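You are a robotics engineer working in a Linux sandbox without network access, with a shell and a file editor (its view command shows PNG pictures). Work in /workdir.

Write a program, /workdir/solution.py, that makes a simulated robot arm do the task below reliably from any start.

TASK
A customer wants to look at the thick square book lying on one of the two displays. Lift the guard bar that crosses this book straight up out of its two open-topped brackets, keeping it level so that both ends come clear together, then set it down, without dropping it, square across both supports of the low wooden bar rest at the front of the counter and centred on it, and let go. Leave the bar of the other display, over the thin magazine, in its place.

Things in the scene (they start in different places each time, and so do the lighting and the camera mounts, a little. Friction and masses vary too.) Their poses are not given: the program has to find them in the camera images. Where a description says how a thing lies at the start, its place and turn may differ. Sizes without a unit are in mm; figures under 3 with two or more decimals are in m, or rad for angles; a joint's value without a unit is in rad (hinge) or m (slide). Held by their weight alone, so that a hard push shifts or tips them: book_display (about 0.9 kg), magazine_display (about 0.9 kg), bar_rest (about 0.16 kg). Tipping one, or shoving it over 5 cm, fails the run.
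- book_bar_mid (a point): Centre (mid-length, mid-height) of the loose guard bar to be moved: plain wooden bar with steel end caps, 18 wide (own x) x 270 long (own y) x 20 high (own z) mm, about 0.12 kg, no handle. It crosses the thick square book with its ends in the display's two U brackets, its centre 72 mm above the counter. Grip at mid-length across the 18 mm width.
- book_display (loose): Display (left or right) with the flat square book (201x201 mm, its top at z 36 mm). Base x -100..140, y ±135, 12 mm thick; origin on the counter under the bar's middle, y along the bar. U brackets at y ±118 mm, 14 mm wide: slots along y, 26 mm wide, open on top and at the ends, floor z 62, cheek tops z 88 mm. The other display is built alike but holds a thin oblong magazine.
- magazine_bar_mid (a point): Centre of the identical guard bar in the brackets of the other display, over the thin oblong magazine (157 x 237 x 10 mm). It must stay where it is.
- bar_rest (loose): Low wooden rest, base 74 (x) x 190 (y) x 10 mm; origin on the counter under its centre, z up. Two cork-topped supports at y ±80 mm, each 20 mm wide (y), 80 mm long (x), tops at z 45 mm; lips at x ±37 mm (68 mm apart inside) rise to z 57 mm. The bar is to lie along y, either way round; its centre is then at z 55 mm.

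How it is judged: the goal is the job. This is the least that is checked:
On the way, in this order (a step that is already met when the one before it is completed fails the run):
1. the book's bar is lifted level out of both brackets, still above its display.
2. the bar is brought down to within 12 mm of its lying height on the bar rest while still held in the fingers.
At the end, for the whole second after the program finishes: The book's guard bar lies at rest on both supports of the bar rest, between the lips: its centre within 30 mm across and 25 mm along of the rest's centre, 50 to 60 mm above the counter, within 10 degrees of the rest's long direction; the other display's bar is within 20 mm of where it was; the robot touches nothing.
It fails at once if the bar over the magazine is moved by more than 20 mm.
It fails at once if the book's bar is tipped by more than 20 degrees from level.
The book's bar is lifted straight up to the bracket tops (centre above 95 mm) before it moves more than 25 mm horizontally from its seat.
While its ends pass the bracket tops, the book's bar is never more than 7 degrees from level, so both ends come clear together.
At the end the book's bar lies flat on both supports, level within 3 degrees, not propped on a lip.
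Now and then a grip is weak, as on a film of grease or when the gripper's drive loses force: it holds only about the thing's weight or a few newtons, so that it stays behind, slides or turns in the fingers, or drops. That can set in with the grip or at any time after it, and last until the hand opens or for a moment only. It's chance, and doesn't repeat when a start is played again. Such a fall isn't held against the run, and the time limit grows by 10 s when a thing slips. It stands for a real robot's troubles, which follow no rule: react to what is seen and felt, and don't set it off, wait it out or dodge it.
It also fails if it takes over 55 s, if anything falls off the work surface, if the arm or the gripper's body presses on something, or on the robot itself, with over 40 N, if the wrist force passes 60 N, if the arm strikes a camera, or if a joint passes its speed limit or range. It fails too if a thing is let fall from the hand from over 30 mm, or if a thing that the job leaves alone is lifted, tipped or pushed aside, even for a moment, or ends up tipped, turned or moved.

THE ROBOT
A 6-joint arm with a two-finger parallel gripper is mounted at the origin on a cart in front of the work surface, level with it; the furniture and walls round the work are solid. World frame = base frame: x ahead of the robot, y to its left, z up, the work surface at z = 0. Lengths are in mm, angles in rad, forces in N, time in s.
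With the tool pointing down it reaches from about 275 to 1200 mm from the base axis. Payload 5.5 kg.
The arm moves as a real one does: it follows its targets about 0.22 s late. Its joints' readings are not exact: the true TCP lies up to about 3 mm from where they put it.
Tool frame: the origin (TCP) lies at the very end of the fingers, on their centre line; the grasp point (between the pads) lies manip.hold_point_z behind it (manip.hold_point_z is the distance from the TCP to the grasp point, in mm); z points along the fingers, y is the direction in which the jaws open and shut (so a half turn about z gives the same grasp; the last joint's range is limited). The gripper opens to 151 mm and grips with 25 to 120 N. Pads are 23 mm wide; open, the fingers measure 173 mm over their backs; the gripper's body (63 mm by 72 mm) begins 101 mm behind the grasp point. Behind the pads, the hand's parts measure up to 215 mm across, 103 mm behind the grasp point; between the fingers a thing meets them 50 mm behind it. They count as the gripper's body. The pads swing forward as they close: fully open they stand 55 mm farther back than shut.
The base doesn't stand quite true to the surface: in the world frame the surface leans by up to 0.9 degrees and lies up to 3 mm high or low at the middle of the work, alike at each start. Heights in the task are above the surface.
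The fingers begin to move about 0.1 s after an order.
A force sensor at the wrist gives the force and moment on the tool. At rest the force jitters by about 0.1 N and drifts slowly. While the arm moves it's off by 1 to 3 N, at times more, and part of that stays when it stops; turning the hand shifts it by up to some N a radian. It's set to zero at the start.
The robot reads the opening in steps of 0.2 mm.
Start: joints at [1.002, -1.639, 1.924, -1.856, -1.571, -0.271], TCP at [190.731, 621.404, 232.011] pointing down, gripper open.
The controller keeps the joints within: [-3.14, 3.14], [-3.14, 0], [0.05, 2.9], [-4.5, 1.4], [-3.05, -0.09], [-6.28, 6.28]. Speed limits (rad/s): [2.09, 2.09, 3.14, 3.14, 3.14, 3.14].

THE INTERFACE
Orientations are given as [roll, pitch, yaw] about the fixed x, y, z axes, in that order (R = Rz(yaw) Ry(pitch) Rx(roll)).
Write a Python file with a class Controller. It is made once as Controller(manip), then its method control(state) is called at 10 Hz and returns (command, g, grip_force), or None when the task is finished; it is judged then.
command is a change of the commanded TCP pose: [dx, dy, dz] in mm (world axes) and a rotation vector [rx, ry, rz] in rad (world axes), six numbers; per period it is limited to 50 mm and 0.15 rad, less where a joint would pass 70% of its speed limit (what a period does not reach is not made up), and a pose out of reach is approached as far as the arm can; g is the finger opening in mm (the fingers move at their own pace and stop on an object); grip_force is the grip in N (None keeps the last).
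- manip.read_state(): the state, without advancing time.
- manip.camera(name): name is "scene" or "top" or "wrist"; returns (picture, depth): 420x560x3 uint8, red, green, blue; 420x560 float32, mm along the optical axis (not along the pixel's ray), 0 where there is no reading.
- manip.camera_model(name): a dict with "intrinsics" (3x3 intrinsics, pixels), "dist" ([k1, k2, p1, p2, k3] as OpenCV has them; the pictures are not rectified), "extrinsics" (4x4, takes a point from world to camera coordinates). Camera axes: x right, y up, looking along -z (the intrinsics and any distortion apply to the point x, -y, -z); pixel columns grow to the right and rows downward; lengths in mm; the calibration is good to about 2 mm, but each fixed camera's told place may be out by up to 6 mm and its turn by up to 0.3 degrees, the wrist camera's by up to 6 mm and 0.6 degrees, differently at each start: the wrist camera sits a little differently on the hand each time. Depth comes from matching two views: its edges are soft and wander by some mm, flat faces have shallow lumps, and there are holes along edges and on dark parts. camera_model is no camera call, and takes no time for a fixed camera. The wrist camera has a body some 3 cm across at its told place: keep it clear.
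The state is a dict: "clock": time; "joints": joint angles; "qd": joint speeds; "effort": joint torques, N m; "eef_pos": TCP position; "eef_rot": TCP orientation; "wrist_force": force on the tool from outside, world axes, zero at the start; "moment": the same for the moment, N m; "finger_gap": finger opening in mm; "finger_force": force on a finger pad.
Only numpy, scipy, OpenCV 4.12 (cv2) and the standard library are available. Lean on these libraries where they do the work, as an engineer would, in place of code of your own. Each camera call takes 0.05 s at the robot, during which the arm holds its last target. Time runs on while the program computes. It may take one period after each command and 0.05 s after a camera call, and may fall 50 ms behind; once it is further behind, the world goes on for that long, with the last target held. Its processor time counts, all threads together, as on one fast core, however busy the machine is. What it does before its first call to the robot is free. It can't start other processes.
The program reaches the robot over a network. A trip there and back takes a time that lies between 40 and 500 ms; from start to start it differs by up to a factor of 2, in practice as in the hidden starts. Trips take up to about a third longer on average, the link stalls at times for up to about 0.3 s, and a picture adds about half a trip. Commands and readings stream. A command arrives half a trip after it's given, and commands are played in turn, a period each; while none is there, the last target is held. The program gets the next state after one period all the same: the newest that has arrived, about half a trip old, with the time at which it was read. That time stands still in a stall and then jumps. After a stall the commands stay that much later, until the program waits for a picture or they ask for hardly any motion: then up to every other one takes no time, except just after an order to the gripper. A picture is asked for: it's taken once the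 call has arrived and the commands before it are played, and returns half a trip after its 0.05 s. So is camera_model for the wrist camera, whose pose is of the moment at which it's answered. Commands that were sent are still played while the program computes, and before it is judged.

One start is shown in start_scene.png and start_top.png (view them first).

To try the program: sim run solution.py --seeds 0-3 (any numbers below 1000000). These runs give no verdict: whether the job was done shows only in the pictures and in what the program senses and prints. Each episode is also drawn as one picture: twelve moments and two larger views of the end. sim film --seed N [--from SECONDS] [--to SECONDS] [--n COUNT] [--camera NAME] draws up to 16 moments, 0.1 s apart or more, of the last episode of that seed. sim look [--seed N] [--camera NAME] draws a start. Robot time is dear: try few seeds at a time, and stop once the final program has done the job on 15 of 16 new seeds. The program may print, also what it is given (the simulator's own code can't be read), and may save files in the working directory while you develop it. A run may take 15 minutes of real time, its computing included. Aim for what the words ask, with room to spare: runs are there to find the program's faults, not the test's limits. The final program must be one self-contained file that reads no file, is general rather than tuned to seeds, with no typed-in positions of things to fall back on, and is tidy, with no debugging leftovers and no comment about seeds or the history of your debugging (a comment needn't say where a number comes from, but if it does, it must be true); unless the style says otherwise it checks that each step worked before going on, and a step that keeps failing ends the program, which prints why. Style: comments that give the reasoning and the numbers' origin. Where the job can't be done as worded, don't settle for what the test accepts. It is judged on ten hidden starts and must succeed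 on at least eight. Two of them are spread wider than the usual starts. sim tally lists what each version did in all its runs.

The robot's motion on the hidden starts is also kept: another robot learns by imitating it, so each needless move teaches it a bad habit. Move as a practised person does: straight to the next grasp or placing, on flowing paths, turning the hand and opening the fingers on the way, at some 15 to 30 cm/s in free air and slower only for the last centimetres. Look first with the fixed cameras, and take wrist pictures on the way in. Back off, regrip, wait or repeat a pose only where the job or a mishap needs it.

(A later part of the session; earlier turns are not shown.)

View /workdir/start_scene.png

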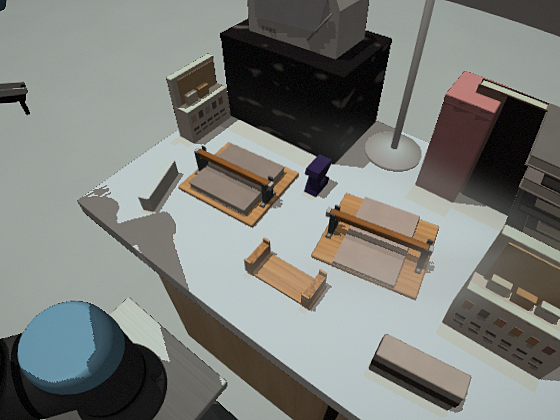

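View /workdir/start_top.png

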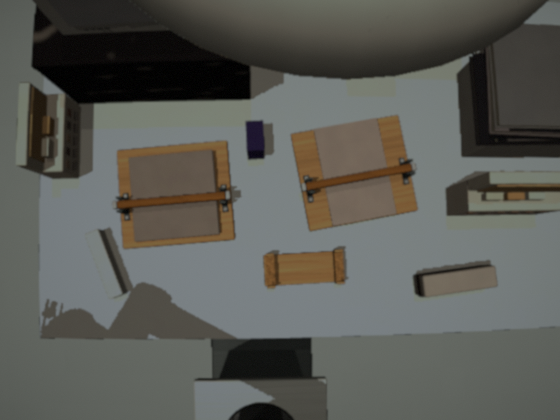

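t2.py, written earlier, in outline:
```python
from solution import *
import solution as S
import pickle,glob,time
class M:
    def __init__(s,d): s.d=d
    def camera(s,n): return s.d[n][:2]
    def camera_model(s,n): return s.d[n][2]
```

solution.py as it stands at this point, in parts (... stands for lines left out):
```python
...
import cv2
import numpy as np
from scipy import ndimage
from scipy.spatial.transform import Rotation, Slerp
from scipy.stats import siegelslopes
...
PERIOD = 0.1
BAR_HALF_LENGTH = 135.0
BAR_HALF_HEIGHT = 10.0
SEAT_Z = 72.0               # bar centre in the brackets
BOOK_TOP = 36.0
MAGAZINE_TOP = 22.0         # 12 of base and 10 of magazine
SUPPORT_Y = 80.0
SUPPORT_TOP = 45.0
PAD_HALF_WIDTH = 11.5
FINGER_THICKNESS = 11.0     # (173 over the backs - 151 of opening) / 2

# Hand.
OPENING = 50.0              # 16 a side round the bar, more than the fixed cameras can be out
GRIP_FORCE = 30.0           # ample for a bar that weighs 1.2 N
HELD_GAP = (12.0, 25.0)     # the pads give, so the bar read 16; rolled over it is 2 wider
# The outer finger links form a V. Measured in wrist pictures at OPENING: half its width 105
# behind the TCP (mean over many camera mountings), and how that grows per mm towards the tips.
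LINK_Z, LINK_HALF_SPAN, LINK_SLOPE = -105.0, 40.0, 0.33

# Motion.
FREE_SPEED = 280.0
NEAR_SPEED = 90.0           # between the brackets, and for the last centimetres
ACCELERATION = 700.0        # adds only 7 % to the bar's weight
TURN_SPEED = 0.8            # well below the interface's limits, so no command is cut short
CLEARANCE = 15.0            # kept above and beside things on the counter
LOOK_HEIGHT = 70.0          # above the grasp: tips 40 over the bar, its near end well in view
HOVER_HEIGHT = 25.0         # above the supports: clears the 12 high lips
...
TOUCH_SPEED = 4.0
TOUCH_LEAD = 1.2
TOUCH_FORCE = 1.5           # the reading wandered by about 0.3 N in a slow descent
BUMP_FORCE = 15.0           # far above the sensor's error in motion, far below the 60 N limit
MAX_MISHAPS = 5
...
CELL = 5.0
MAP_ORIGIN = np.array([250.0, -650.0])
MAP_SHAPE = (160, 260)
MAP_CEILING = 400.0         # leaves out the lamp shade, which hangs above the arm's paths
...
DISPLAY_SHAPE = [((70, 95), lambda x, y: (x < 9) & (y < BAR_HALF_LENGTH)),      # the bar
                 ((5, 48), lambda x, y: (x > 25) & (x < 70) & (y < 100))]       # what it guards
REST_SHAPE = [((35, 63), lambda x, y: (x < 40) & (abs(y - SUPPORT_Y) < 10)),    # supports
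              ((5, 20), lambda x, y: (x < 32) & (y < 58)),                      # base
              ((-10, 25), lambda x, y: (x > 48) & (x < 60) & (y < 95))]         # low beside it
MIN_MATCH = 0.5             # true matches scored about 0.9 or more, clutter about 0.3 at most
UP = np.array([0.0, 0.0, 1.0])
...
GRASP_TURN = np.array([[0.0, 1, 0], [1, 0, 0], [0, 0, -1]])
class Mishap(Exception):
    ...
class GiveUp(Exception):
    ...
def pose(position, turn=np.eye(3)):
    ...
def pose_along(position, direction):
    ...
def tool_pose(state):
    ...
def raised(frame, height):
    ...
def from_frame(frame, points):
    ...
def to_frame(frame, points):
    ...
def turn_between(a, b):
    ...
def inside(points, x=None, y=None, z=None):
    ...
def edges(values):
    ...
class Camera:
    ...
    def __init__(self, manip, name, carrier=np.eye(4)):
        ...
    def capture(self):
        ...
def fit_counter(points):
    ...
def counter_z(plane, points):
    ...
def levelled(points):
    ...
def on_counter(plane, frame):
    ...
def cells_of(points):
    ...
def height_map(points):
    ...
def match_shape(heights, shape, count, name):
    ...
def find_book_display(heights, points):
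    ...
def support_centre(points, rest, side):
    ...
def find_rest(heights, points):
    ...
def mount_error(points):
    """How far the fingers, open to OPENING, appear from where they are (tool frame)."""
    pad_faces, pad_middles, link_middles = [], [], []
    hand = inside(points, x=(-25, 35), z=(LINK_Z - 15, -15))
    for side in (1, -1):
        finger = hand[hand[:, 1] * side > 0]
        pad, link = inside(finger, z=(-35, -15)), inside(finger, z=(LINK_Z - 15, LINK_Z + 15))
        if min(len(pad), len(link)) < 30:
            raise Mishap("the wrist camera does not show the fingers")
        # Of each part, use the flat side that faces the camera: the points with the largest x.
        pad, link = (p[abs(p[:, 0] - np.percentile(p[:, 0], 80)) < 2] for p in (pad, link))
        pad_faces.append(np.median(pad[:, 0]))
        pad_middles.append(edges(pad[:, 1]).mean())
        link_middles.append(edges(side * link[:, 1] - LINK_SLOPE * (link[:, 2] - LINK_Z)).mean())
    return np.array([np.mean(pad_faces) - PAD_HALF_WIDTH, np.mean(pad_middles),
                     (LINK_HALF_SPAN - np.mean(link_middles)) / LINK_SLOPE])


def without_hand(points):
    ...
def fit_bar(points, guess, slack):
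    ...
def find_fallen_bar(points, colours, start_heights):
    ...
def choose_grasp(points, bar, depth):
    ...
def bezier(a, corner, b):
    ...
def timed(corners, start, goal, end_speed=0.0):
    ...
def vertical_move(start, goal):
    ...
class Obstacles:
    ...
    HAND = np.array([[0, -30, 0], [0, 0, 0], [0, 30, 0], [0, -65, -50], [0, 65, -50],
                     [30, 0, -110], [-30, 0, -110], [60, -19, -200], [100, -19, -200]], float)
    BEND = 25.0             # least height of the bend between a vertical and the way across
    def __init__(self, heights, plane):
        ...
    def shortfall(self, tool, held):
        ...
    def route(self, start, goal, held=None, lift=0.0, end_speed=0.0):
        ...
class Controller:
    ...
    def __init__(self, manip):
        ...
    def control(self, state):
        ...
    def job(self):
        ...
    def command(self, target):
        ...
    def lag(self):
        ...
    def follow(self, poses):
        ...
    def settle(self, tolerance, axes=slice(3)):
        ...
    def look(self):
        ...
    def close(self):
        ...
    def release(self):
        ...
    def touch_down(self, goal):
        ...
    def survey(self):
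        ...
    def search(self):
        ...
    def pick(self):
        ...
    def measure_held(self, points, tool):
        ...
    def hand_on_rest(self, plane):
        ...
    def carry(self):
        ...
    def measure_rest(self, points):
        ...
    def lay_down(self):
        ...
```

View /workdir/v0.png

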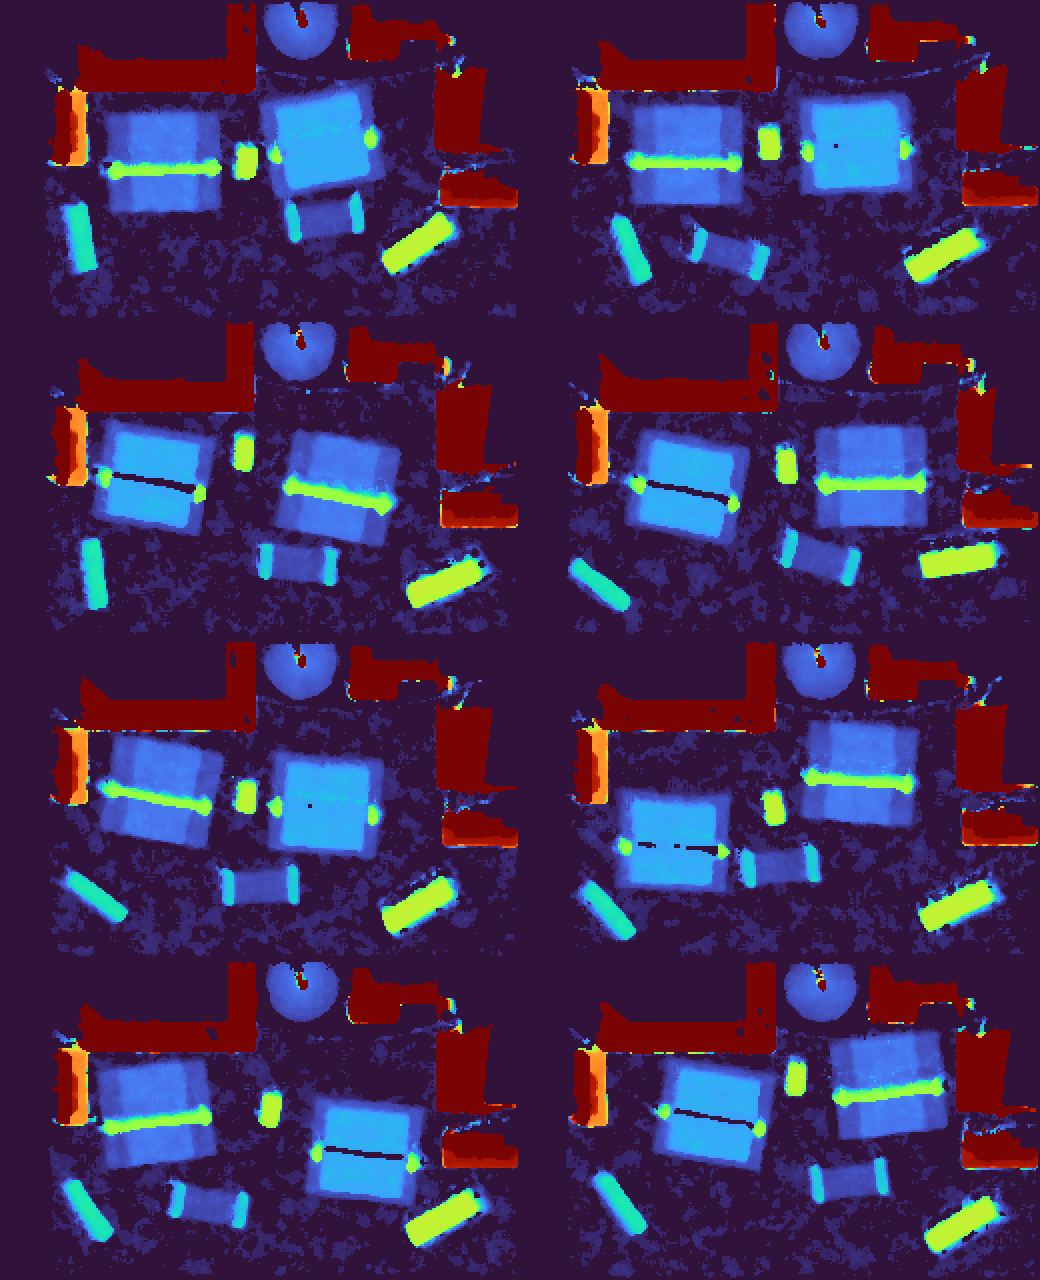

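```bash
cd /workdir; cat > t3.py <<'E'
from t2 import *
for f in sorted(glob.glob('data/p*')):
    d=pickle.load(open(f,'rb'));d['wrist']=d['w0'];m=M(d);c=Controller(m);c.state=d['w0'][3];c.survey()
    for k in('w1','w2','w5','w6'):
        d['wrist']=d[k];P,_=c.wrist.capture();W=from_frame(tool_pose(d[k][3]),P);pl=fit_counter(W)
        print(k,mount_error(P) if k!='w5' else '',(pl[:2]*573),counter_z(pl,d[k][3]['eef_pos']).round(1),counter_z(c.plane,d[k][3]['eef_pos']).round(1))
        if k=='w1':
            L=inside(to_frame(c.bar,W),(-28,28),(-100,170),(-4,24));print(np.median(L,0),L[:,1].max())
            print([ (len(q),np.ptp(edges(q[:,0])).round().item()) for y in range(-100,130,10) for q in [inside(L,y=(y,y+10))] if len(q)])
E
OMP_NUM_THREADS=1 python3 t3.py
```

```text
w1 [-3.6  1.8  3.3] [-8.7  6.4] 6.6 8.1
[ 3.  53.2  8. ] 140.15396442893623
[(61, 10.0), (119, 17.0), (146, 18.0), (148, 18.0), (154, 18.0), (157, 17.0), (158, 18.0), (158, 16.0), (177, 18.0), (180, 18.0), (191, 18.0), (198, 17.0), (199, 18.0), (208, 17.0), (215, 17.0), (218, 17.0), (231, 17.0), (247, 18.0), (252, 18.0), (268, 17.0), (276, 18.0), (477, 35.0), (381, 33.0)]
w2 [9.9 0.4 3. ] [-8.7  6.6] 6.3 8.1
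w5  [-7.1  8.2] 4.6 5.0
w6 [-3.4  1.8  3.2] [-7.3  8.2] 5.5 5.0
w1 [-4.8 42.   5.1] [-0.9  6.2] 4.6 7.2
[ 0.8 49.1  7. ] 169.20573788349026
[(105, 15.0), (126, 15.0), (129, 16.0), (136, 17.0), (142, 17.0), (161, 18.0), (159, 18.0), (161, 17.0), (162, 16.0), (172, 17.0), (189, 18.0), (194, 18.0), (211, 18.0), (200, 17.0), (208, 17.0), (235, 17.0), (220, 17.0), (228, 16.0), (241, 16.0), (258, 16.0), (354, 33.0), (443, 36.0), (254, 17.0)]
w2 [ 9.3 46.1  5.2] [-0.9  6.2] 4.3 7.2
w5  [0.9 7.7] 2.7 2.9
w6 [-5.1  1.9  5.1] [0.8 7.8] 3.6 2.9
w1 [-2.5 -3.3  4. ] [-3.5  5.8] 2.9 -1.9
[ 1.3 61.9 14.2] 169.91561162222573
[(133, 17.0), (138, 17.0), (145, 18.0), (146, 17.0), (140, 17.0), (164, 18.0), (156, 18.0), (167, 17.0), (169, 18.0), (178, 17.0), (184, 17.0), (192, 18.0), (191, 18.0), (206, 18.0), (203, 17.0), (219, 18.0), (232, 18.0), (235, 17.0), (245, 18.0), (233, 16.0), (490, 36.0), (371, 34.0), (227, 17.0)]
w2 [10.4 -0.1  3.9] [-3.5  5.9] 2.4 -1.9
w5  [-2.9  5.9] 3.6 -1.6
w6 [-2.7 -3.4  3.9] [-3.1  6. ] 4.5 -1.6
```

```bash
cd /workdir; python3 - <<'E'
s=open('solution.py').read()
s=s.replace("hand = inside(points, x=(-25, 35), z=(LINK_Z - 15, -15))","hand = inside(points, (-25, 35), (-65, 65), (LINK_Z - 15, -15))")
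s=s.replace("-105.0, 40.0, 0.33","-105.0, 38.4, 0.33")
s=s.replace("""    return np.array([np.mean(pad_faces) - PAD_HALF_WIDTH, np.mean(pad_middles),
                     (LINK_HALF_SPAN - np.mean(link_middles)) / LINK_SLOPE])
""","""    error = np.array([np.mean(pad_faces) - PAD_HALF_WIDTH, np.mean(pad_middles),
                      (LINK_HALF_SPAN - np.mean(link_middles)) / LINK_SLOPE])
    # The mounting is out by up to 6 mm and 0.6 degrees, which is under 9 at the fingers.
    if abs(error).max() > 12:
        raise Mishap("the wrist camera's view of the fingers makes no sense")
    return error
""")
open('solution.py','w').write(s)
E
cat > wrap.txt <<'E'

import pickle
np.set_printoptions(suppress=True,precision=1,linewidth=200)
def sh(T): return 'None' if T is None else '%s yaw %.1f tilt %.1f'%(T[:3,3],np.degrees(np.arctan2(-T[0,1],T[1,1])),np.degrees(np.arcsin(T[2,1])))
_me=mount_error
def mount_error(p):
    e=_me(p);print('mount',e);return e
class Spy:
    def __init__(s,m): s.m=m;s.pics=[];s.mods={}
    def __getattr__(s,k): return getattr(s.m,k)
    def camera_model(s,n): s.mods[n]=s.m.camera_model(n);return s.mods[n]
    def camera(s,n):
        r=s.m.camera(n);s.pics.append((n,r,s.m.read_state()));return r
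Base=Controller
class Controller(Base):
    def __init__(s,m): super().__init__(Spy(m));s.log=[]
    def survey(s):
        super().survey();s.b0=s.bar;s.r0=s.rest;s.name='data/r%d_%d.pkl'%tuple(s.bar[:2,3]);print(s.name,sh(s.bar),'rest',sh(s.rest))
    def pick(s):
        yield from super().pick();print('%.1f gripped'%s.state['clock'],sh(np.linalg.inv(s.b0)@s.bar),'z %.1f'%s.bar[2,3],s.state['wrist_force'],'%.1f'%s.state['finger_force'])
    def measure_held(s,p,t):
        b=super().measure_held(p,t);print('%.1f held'%s.state['clock'],sh(pose([0,0,-18],GRASP_TURN)@s.held),'lag',s.lag(),'%.1f'%s.state['finger_force']);return b
    def touch_down(s,g):
        yield from super().touch_down(g);print('%.1f touch err %.1f'%(s.state['clock'],s.state['eef_pos'][2]-g[2,3]),s.state['wrist_force'])
    def inject(s,r): return r
    def control(s,st):
        r=super().control(st);s.log.append((st,s.target,s.opening))
        if r is None:
            if s.bar is not None: print('result',sh(np.linalg.inv(on_counter(s.plane,s.rest))@s.bar),'rest corr',(np.linalg.inv(s.r0)@s.rest)[:3,3])
            pickle.dump((s.log,s.manip.pics,s.manip.mods),open(s.name,'wb'));return None
        return s.inject(r)
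E
cat solution.py wrap.txt > dbg.py; OMP_NUM_THREADS=1 python3 t2.py | tail -12; sim run dbg.py --seeds 3-6
```

```text
[635.  265.   79.2] yaw -10.00 tilt 0.69 [436.  -98.6   0. ] yaw -5.40 tilt 0.00
  w1 [633.9 263.7  76.6] yaw -9.95 tilt 0.58 [-4.8  1.9  0.3] [  0.   0. -18.]  t 0.023
  w2 [633.3 264.5  76.3] yaw -10.22 tilt 0.57 [-4.8  1.9  0.3]   t 0.015
  w4 [635.6 263.8 135.9] yaw -10.05 tilt 0.55 [ -1.   -0.2 -17.7]  t 0.015
  w5 [ 434.5 -100.8   86.1] yaw -2.33 tilt 0.57 [ -0.9  -0.3 -17.7] goal [ 439.4 -101.9   40.1] [ 439.  -102.9   -0.1] yaw -5.40 tilt 0.00 contact [np.float64(40.0)]  t 0.021
  w6 [ 437.1 -102.1   58.6] yaw -2.15 tilt 0.74 [0.1 0.8 4.5] [ 441.3 -104.    -0. ] yaw -5.40 tilt 0.00  t 0.022
[ 675.  -160.    70.1] yaw 10.00 tilt 0.74 [ 500.7 -166.4    0. ] yaw 8.05 tilt 0.00
  w1 [ 679.9 -164.8   73.5] yaw 9.86 tilt 0.64 [-2.5 -3.3 -0.9] [  0.   0. -18.]  t 0.023
  w2 [ 679.7 -164.5   73.1] yaw 9.76 tilt 0.64 [-2.5 -3.3 -0.9]   t 0.015
  w4 [ 675.6 -165.1  132.8] yaw 9.74 tilt 0.50 [ -5.2  -0.8 -16.6]  t 0.016
  w5 [ 500.5 -170.2   83. ] yaw 10.07 tilt 0.56 [ -5.3  -0.3 -16.5] goal [ 500.  -163.9   41. ] [ 500.5 -169.2   -0.2] yaw 8.05 tilt 0.00 contact [np.float64(40.7)]  t 0.023
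  w6 [ 502.4 -172.2   58.2] yaw 10.13 tilt 0.64 [-0.3  0.6  8. ] [ 501.9 -170.5   -0.2] yaw 8.05 tilt 0.00  t 0.024
seed 3: ran (14.07 s, 0.47 s of it while the program computed)
  peaks (forces smoothed over 0.04 s; joint_speed as a share of its limit): {'wrist_N': 9.43, 'joint_speed': 0.28}
  printed:
    data/r670_-195.pkl [ 670.  -195.    72.4] yaw -0.0 tilt 0.3 rest [412.4 123.5   0. ] yaw -16.9 tilt 0.0
    mount [ 0.2  0.4 -2.4]
    6.8 gripped [-2.4  1.  -0.4] yaw 1.3 tilt 0.3 z 72.0 [-1.   0.6  5.2] 31.1
    7.3 held [-0.  -0.1  0.6] yaw -0.1 tilt -0.0 lag [-0.2  0.1 -9.5] 30.1
    9.9 held [0.1 0.3 0.8] yaw 0.0 tilt -0.2 lag [ 0.2 -0.5  1.2] 30.1
    11.4 touch err 0.1 [-2.7  0.2  7.6]
    Done: the bar lies on the rest.
    result [ 0.2  0.3 60.7] yaw 0.0 tilt 0.1 rest corr [ 2.   2.3 -0.2]
seed 4: ran (12.72 s, 0.47 s of it while the program computed)
  peaks (forces smoothed over 0.04 s; joint_speed as a share of its limit): {'wrist_N': 9.37, 'joint_speed': 0.25}
  printed:
    data/r645_170.pkl [645.  170.   72.2] yaw -10.0 tilt 0.4 rest [ 494.3 -176.9    0. ] yaw 7.1 tilt 0.0
    mount [0.4 0.8 4.8]
    5.7 gripped [ 4.7 -2.9  2.8] yaw 0.2 tilt -0.0 z 75.0 [-0.9 -0.   5.3] 30.8
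    6.1 held [-0.4  0.7  0.5] yaw 0.2 tilt -0.1 lag [ -0.2   0.  -10.5] 29.9
    8.6 held [-0.3  1.1  0.6] yaw 0.2 tilt -0.0 lag [0.1 0.7 1.3] 29.9
    10.1 touch err 0.1 [-2.   2.1  8.6]
    Done: the bar lies on the rest.
    result [-0.1  0.2 60.9] yaw 0.1 tilt 0.1 rest corr [ 6.9 -1.8 -0.1]
seed 5: ran (13.37 s, 0.46 s of it while the program computed)
  peaks (forces smoothed over 0.04 s; joint_speed as a share of its limit): {'wrist_N': 5.87, 'joint_speed': 0.3}
  printed:
    data/r615_-165.pkl [ 615.  -165.    72.6] yaw -5.0 tilt 0.4 rest [430.3  -7.2   0. ] yaw 1.4 tilt 0.0
    mount [3.9 2.1 2.8]
    6.6 gripped [ 1.6 -0.5 -0.4] yaw -0.6 tilt 0.3 z 72.2 [-0.9  0.6  5.5] 30.9
    7.1 held [-0.1 -0.7  1. ] yaw -0.3 tilt 0.1 lag [ -0.1   0.1 -10. ] 30.0
    9.1 held [-0.5 -0.7  1.2] yaw -0.5 tilt -0.1 lag [ 0.3 -0.3  1.2] 30.0
    10.7 touch err -0.3 [-1.5  0.2  4. ]
    Done: the bar lies on the rest.
    result [ 0.4  0.7 59.8] yaw 0.2 tilt 0.3 rest corr [ 1.   1.1 -0.2]
seed 6: ran (12.14 s, 0.42 s of it while the program computed)
  peaks (forces smoothed over 0.04 s; joint_speed as a share of its limit): {'wrist_N': 12.32, 'joint_speed': 0.27}
  printed:
    data/r520_260.pkl [520. 260.  81.] yaw -0.0 tilt 0.5 rest [479.4  -4.9   0. ] yaw 5.0 tilt 0.0
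    mount [-0.1  2.3 -4.1]
    5.3 gripped [ 2.9 -0.6 -4.3] yaw -3.2 tilt 0.0 z 76.7 [-1.6 -0.2  6. ] 30.7
    5.7 held [-0.1  0.4  0.9] yaw 0.1 tilt -0.0 lag [ -0.2  -0.  -10. ] 35.7
    7.9 held [-0.2  0.3 -3.1] yaw 0.1 tilt -0.3 lag [-0.1  0.7  1.2] 35.6
    9.5 touch err -0.2 [-3.7  1.5 10.7]
    Done: the bar lies on the rest.
    result [ 0.7  0.8 54.9] yaw 0.0 tilt 0.1 rest corr [ 1.5 -0.5 -0.2]
seed 3 drawn, picture: /workdir/pics/film_15_3.png
seed 4 drawn, picture: /workdir/pics/film_15_4.png
seed 5 drawn, picture: /workdir/pics/film_15_5.png
seed 6 drawn, picture: /workdir/pics/film_15_6.png
4 run
```

View /workdir/pics/film_15_6.png

```bash
cd /workdir; cat > lg.py <<'E'
import pickle,sys,numpy as np
np.set_printoptions(suppress=True,precision=1,linewidth=200)
log,pics,_=pickle.load(open(sys.argv[1],'rb'));a,b=map(float,sys.argv[2:4])
for (s0,_,_),(s,T,g) in zip(log,log[1:]):
    if a<=s['clock']<=b: print('%.2f'%s['clock'],s['eef_pos'],'cz %.1f v %.0f'%(T[2,3],np.linalg.norm(s['eef_pos']-s0['eef_pos'])/max(s['clock']-s0['clock'],1e-3)),s['wrist_force'],'%d %.1f %.1f'%(g,s['finger_gap'],s['finger_force']))
E
python3 lg.py data/r520_260.pkl 0 20
```

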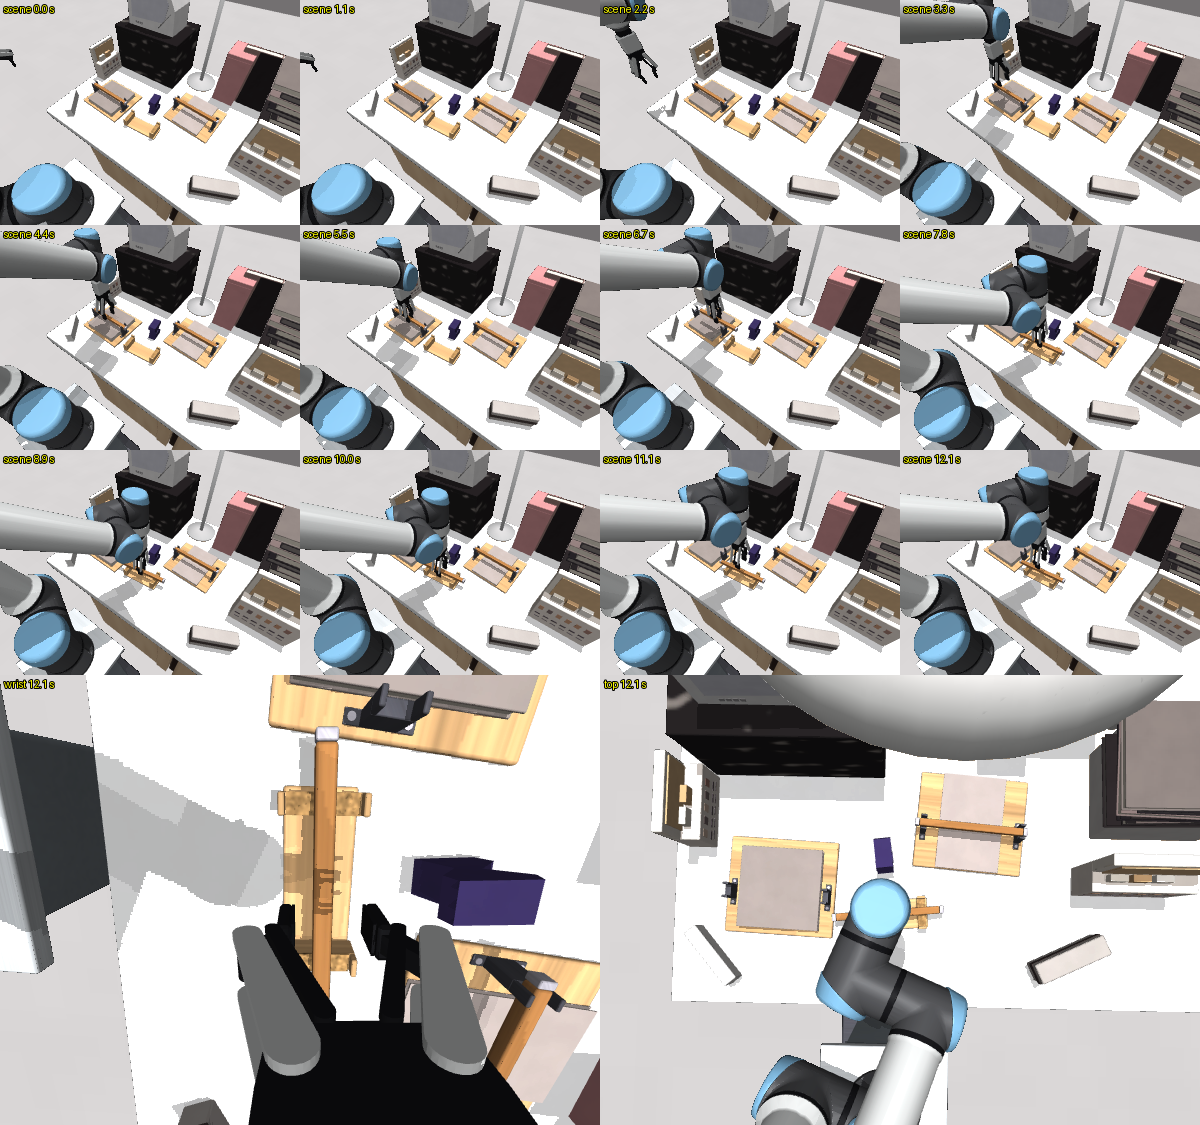

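```text
0.84 [190.7 621.4 232. ] cz 230.8 v 0 [ 0.1  0.  -0. ] 50 150.7 0.0
0.94 [191.1 621.1 232. ] cz 230.0 v 5 [-0.2  0.5 -0.3] 50 147.3 0.0
1.04 [192.7 619.3 231.7] cz 229.1 v 24 [-0.6  0.7 -0.4] 50 135.6 0.0
1.14 [196.2 615.5 231.2] cz 227.8 v 52 [-0.   0.5  0.7] 50 120.2 0.0
1.24 [201.  610.2 230.5] cz 225.8 v 71 [ 0.7 -0.1  0.2] 50 101.6 0.0
1.34 [206.8 603.9 229.6] cz 223.2 v 86 [ 0.1  0.4 -0.2] 50 82.0 0.0
1.44 [214.6 595.5 228.5] cz 220.5 v 115 [-0.6  1.1 -0.3] 50 65.9 0.0
1.54 [225.5 583.7 226.8] cz 217.8 v 161 [0.  0.  0.6] 50 50.7 0.0
1.64 [239.8 568.5 224.9] cz 215.0 v 210 [-1.2  0.6  0.1] 50 49.9 0.0
1.73 [254.8 552.3 222.7] cz 212.3 v 242 [-0.5  0.4  0.4] 50 49.9 0.0
1.83 [272.2 533.4 220.1] cz 209.6 v 258 [-0.4 -0.1 -0.2] 50 49.9 0.0
1.94 [291.6 512.3 217.2] cz 206.8 v 266 [-0.3  0.6 -0.9] 50 49.9 0.0
2.04 [309.7 492.6 214.4] cz 204.1 v 269 [-0.6  0.2  0.2] 50 49.9 0.0
2.14 [327.9 472.7 211.7] cz 201.3 v 270 [-0.1  0.7 -0.2] 50 49.9 0.0
2.24 [346.  452.8 208.9] cz 198.6 v 271 [-0.4 -0.3 -0.2] 50 49.9 0.0
2.34 [364.2 432.8 206.1] cz 195.9 v 271 [-0.4  0.6  0.1] 50 49.9 0.0
2.44 [382.4 412.9 203.4] cz 193.1 v 271 [-0.6 -0.4  0. ] 50 49.9 0.0
2.54 [400.6 393.  200.7] cz 189.8 v 271 [ 0.6 -0.8  1. ] 50 49.9 0.0
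2.64 [418.8 373.  197.9] cz 183.8 v 271 [0.2 0.  0.1] 50 49.9 0.0
2.74 [437.  353.1 195.1] cz 175.2 v 271 [ 0.2  0.4 -0.6] 50 49.9 0.0
2.84 [455.1 333.2 191.7] cz 165.6 v 271 [-0.6 -0.3  0.6] 50 49.9 0.0
2.94 [472.7 313.9 186.8] cz 157.6 v 266 [-0.7 -1.  -0.8] 50 49.9 0.0
3.04 [488.3 296.6 180. ] cz 150.0 v 242 [-0.1  0.2  0.2] 50 49.9 0.0
3.14 [500.2 283.  171.9] cz 141.7 v 198 [0.9 0.9 0.5] 50 49.9 0.0
3.24 [508.4 273.7 163.7] cz 133.0 v 149 [ 0.4 -0.3  0.5] 50 49.9 0.0
3.34 [513.6 267.6 155.7] cz 133.0 v 113 [0.3 0.6 0.5] 50 49.9 0.0
3.44 [516.9 263.9 147.6] cz 130.0 v 95 [0.3 0.2 0.6] 50 49.9 0.0
3.69 [519.5 260.6 135.1] cz 122.4 v 53 [-0.4 -0.  -0.2] 50 49.9 0.0
3.79 [519.8 260.3 133.5] cz 114.2 v 16 [-0.2  0.1  0.3] 50 49.9 0.0
3.89 [520.1 260.2 130.9] cz 106.0 v 27 [-0.1  0.3  0.5] 50 49.9 0.0
3.99 [520.6 260.1 125.8] cz 95.9 v 50 [-0.5  0.2  0.5] 50 49.9 0.0
4.09 [521.2 260.  119.1] cz 85.9 v 68 [-0.3 -0.4 -0. ] 50 49.9 0.0
4.19 [522.  259.8 111.3] cz 77.6 v 78 [0.5 0.7 0.5] 50 49.9 0.0
4.29 [522.5 259.7 102.4] cz 69.4 v 89 [-0.1  0.4  0.6] 50 49.9 0.0
4.39 [522.8 259.7  93.1] cz 61.7 v 93 [-0.2  0.6 -0.1] 50 49.9 0.0
4.48 [522.9 259.6  84.9] cz 58.7 v 90 [-0.  -0.1 -0.2] 50 49.9 0.0
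4.59 [523.  259.6  75.7] cz 58.7 v 85 [-0.4 -0.3  0.1] 50 49.9 0.0
4.69 [522.9 259.6  68.2] cz 58.7 v 75 [-0.4 -0.1  0.2] 50 49.9 0.0
4.79 [522.8 259.6  63.1] cz 58.7 v 51 [ 0.1 -0.1 -0.2] 0 49.9 0.0
4.89 [522.8 259.6  60.6] cz 58.7 v 25 [ 0.   0.1 -0.3] 0 49.9 0.0
4.99 [522.9 259.6  59.5] cz 58.7 v 11 [-0.2 -0.1 -0.2] 0 44.9 0.0
5.09 [522.9 259.6  59. ] cz 58.7 v 5 [-0.3 -0.  -0.1] 0 29.0 0.0
5.19 [523.2 259.6  59.1] cz 58.7 v 4 [0.6 0.5 0.8] 0 16.7 29.8
5.29 [523.2 259.6  59.1] cz 62.1 v 1 [-1.6 -0.2  6. ] 0 16.7 30.7
5.39 [523.3 259.6  59.1] cz 70.5 v 0 [-2.  -0.4  6.4] 0 16.7 30.8
5.49 [522.9 259.6  59.3] cz 79.4 v 4 [-0.2 -0.2 -1.8] 0 16.7 29.7
5.58 [522.6 259.5  61.1] cz 88.3 v 20 [ 0.  -0.3 -1.9] 0 16.7 29.7
5.83 [522.9 259.6  74.6] cz 100.9 v 54 [-0.3 -0.1 -1.1] 0 16.1 35.6
5.93 [522.8 259.6  78.3] cz 111.1 v 38 [-0.3  0.3 -1.9] 0 16.1 35.6
6.03 [522.6 259.5  84.5] cz 117.5 v 62 [-0.2  0.1 -2.3] 0 16.1 35.6
6.13 [522.7 259.   93.6] cz 120.0 v 91 [-0.1  0.5 -1.5] 0 16.1 35.6
6.22 [522.5 256.6 102.3] cz 118.2 v 99 [-0.5  0.9 -0.6] 0 16.1 35.6
6.33 [521.4 249.  110.8] cz 115.0 v 106 [-0.2  1.5 -1.2] 0 16.1 35.6
6.43 [519.4 235.6 115.6] cz 111.9 v 143 [-0.1  2.2 -0.9] 0 16.1 35.6
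6.53 [516.4 216.3 116.9] cz 108.8 v 196 [-0.3  0.8 -1.2] 0 16.1 35.6
6.63 [512.8 192.9 115.9] cz 105.6 v 237 [-0.8 -0.5 -2. ] 0 16.1 35.6
6.73 [508.8 167.5 113.7] cz 102.5 v 258 [ 0.3  1.1 -1.3] 0 16.1 35.6
6.83 [504.9 143.4 111.1] cz 99.5 v 267 [ 0.5 -0.2 -0.3] 0 16.1 35.6
6.93 [500.2 114.5 107.9] cz 95.8 v 272 [-0.2  0.4 -0.3] 0 16.1 35.6
7.03 [495.9  88.  104.8] cz 91.4 v 271 [-0.8  0.7 -1.3] 0 16.1 35.6
7.13 [491.7  62.7 101.6] cz 86.7 v 258 [-0.1  0.1 -0.5] 0 16.1 35.6
7.23 [488.   41.2  98.2] cz 80.2 v 221 [-0.6 -0.8 -1.9] 0 16.1 35.6
7.33 [484.9  24.9  94.2] cz 72.4 v 171 [-0.5 -0.6 -0.7] 0 16.1 35.6
7.43 [482.8  13.3  89.5] cz 68.9 v 127 [-0.  -0.1 -0.8] 0 16.1 35.6
7.53 [481.3   5.1  83.9] cz 68.9 v 101 [-0.4 -0.9 -1.6] 0 16.1 35.6
7.63 [480.2   0.   77.7] cz 68.9 v 81 [-0.1 -0.5 -2.1] 0 16.1 35.6
7.73 [479.6  -2.5  73.1] cz 65.6 v 53 [-0.1 -0.4 -1.7] 0 16.1 35.6
7.97 [479.3  -4.4  69.4] cz 57.6 v 17 [-0.4 -0.  -1.4] 0 16.1 35.6
8.07 [479.4  -4.5  68.6] cz 49.3 v 8 [-0.4 -0.2 -1.2] 0 16.1 35.6
8.17 [479.8  -4.7  66.4] cz 45.9 v 25 [-0.2  0.2 -0.8] 0 16.1 35.6
8.27 [480.7  -4.8  61.5] cz 45.9 v 49 [ 0.   0.1 -1.5] 0 16.1 35.6
8.38 [481.1  -4.9  54.8] cz 45.9 v 62 [-0.6 -0.1 -1.7] 0 16.1 35.6
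8.47 [481.2  -4.9  50.2] cz 45.9 v 47 [-0.4  0.4 -1.8] 0 16.1 35.6
8.57 [481.3  -4.9  47.9] cz 45.9 v 25 [-0.2  0.4 -1.6] 0 16.1 35.6
8.68 [481.4  -4.9  46.6] cz 45.5 v 12 [-0.1  0.1 -1.6] 0 16.1 35.6
8.78 [481.4  -4.9  46.1] cz 45.1 v 5 [-0.2  0.  -1.3] 0 16.1 35.6
8.88 [481.4  -4.9  45.9] cz 44.7 v 2 [-0.3  0.1 -1.3] 0 16.1 35.6
8.97 [481.4  -4.9  45.6] cz 44.4 v 3 [-0.2  0.2 -1.4] 0 16.1 35.6
9.07 [481.5  -4.9  45.3] cz 44.1 v 3 [-0.1  0.1 -1.4] 0 16.1 35.6
9.18 [481.4  -4.9  44.9] cz 43.7 v 4 [-0.2 -0.  -1.5] 0 16.1 35.6
9.28 [481.5  -4.9  44.6] cz 43.4 v 3 [-0.1 -0.2 -1.5] 0 16.1 35.6
9.37 [481.5  -4.9  44.3] cz 44.1 v 3 [-1.7  0.6  4.3] 0 16.1 36.5
9.47 [481.8  -5.   44.2] cz 44.1 v 3 [-3.7  1.5 10.7] 50 16.1 37.4
9.57 [482.   -5.1  44.2] cz 44.1 v 2 [-3.8  1.6 11.5] 50 16.1 37.5
9.68 [481.8  -5.   44.1] cz 44.1 v 2 [-0.3  0.   0.1] 50 21.3 0.0
9.78 [481.6  -4.9  44. ] cz 47.6 v 2 [-0.2  0.1  0.2] 50 37.2 0.0
9.88 [481.6  -4.9  44.1] cz 56.0 v 1 [-0.2 -0.   0.1] 50 49.7 0.0
9.97 [481.5  -4.9  44.5] cz 64.8 v 5 [-0.3  0.1 -0.4] 50 49.9 0.0
10.07 [481.4  -4.9  47. ] cz 73.7 v 24 [-0.3  0.4 -0.1] 50 49.9 0.0
10.18 [481.5  -4.9  52.2] cz 84.6 v 53 [ 0.1 -0.1 -0.3] 50 49.9 0.0
10.28 [481.6  -4.9  59.4] cz 93.5 v 72 [-0.1 -0.   0. ] 50 49.9 0.0
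10.37 [481.7  -5.   67.1] cz 102.3 v 83 [-0.8  0.2 -0.7] 50 49.9 0.0
10.47 [481.7  -5.   77.2] cz 110.7 v 93 [-0.2  0.6  0.3] 50 49.9 0.0
10.57 [481.8  -5.   86.5] cz 114.1 v 93 [-0.2 -0.6  0.3] 50 49.9 0.0
10.68 [481.8  -5.   95.5] cz 114.1 v 90 [ 0.  -0.6 -0.4] 50 49.9 0.0
```

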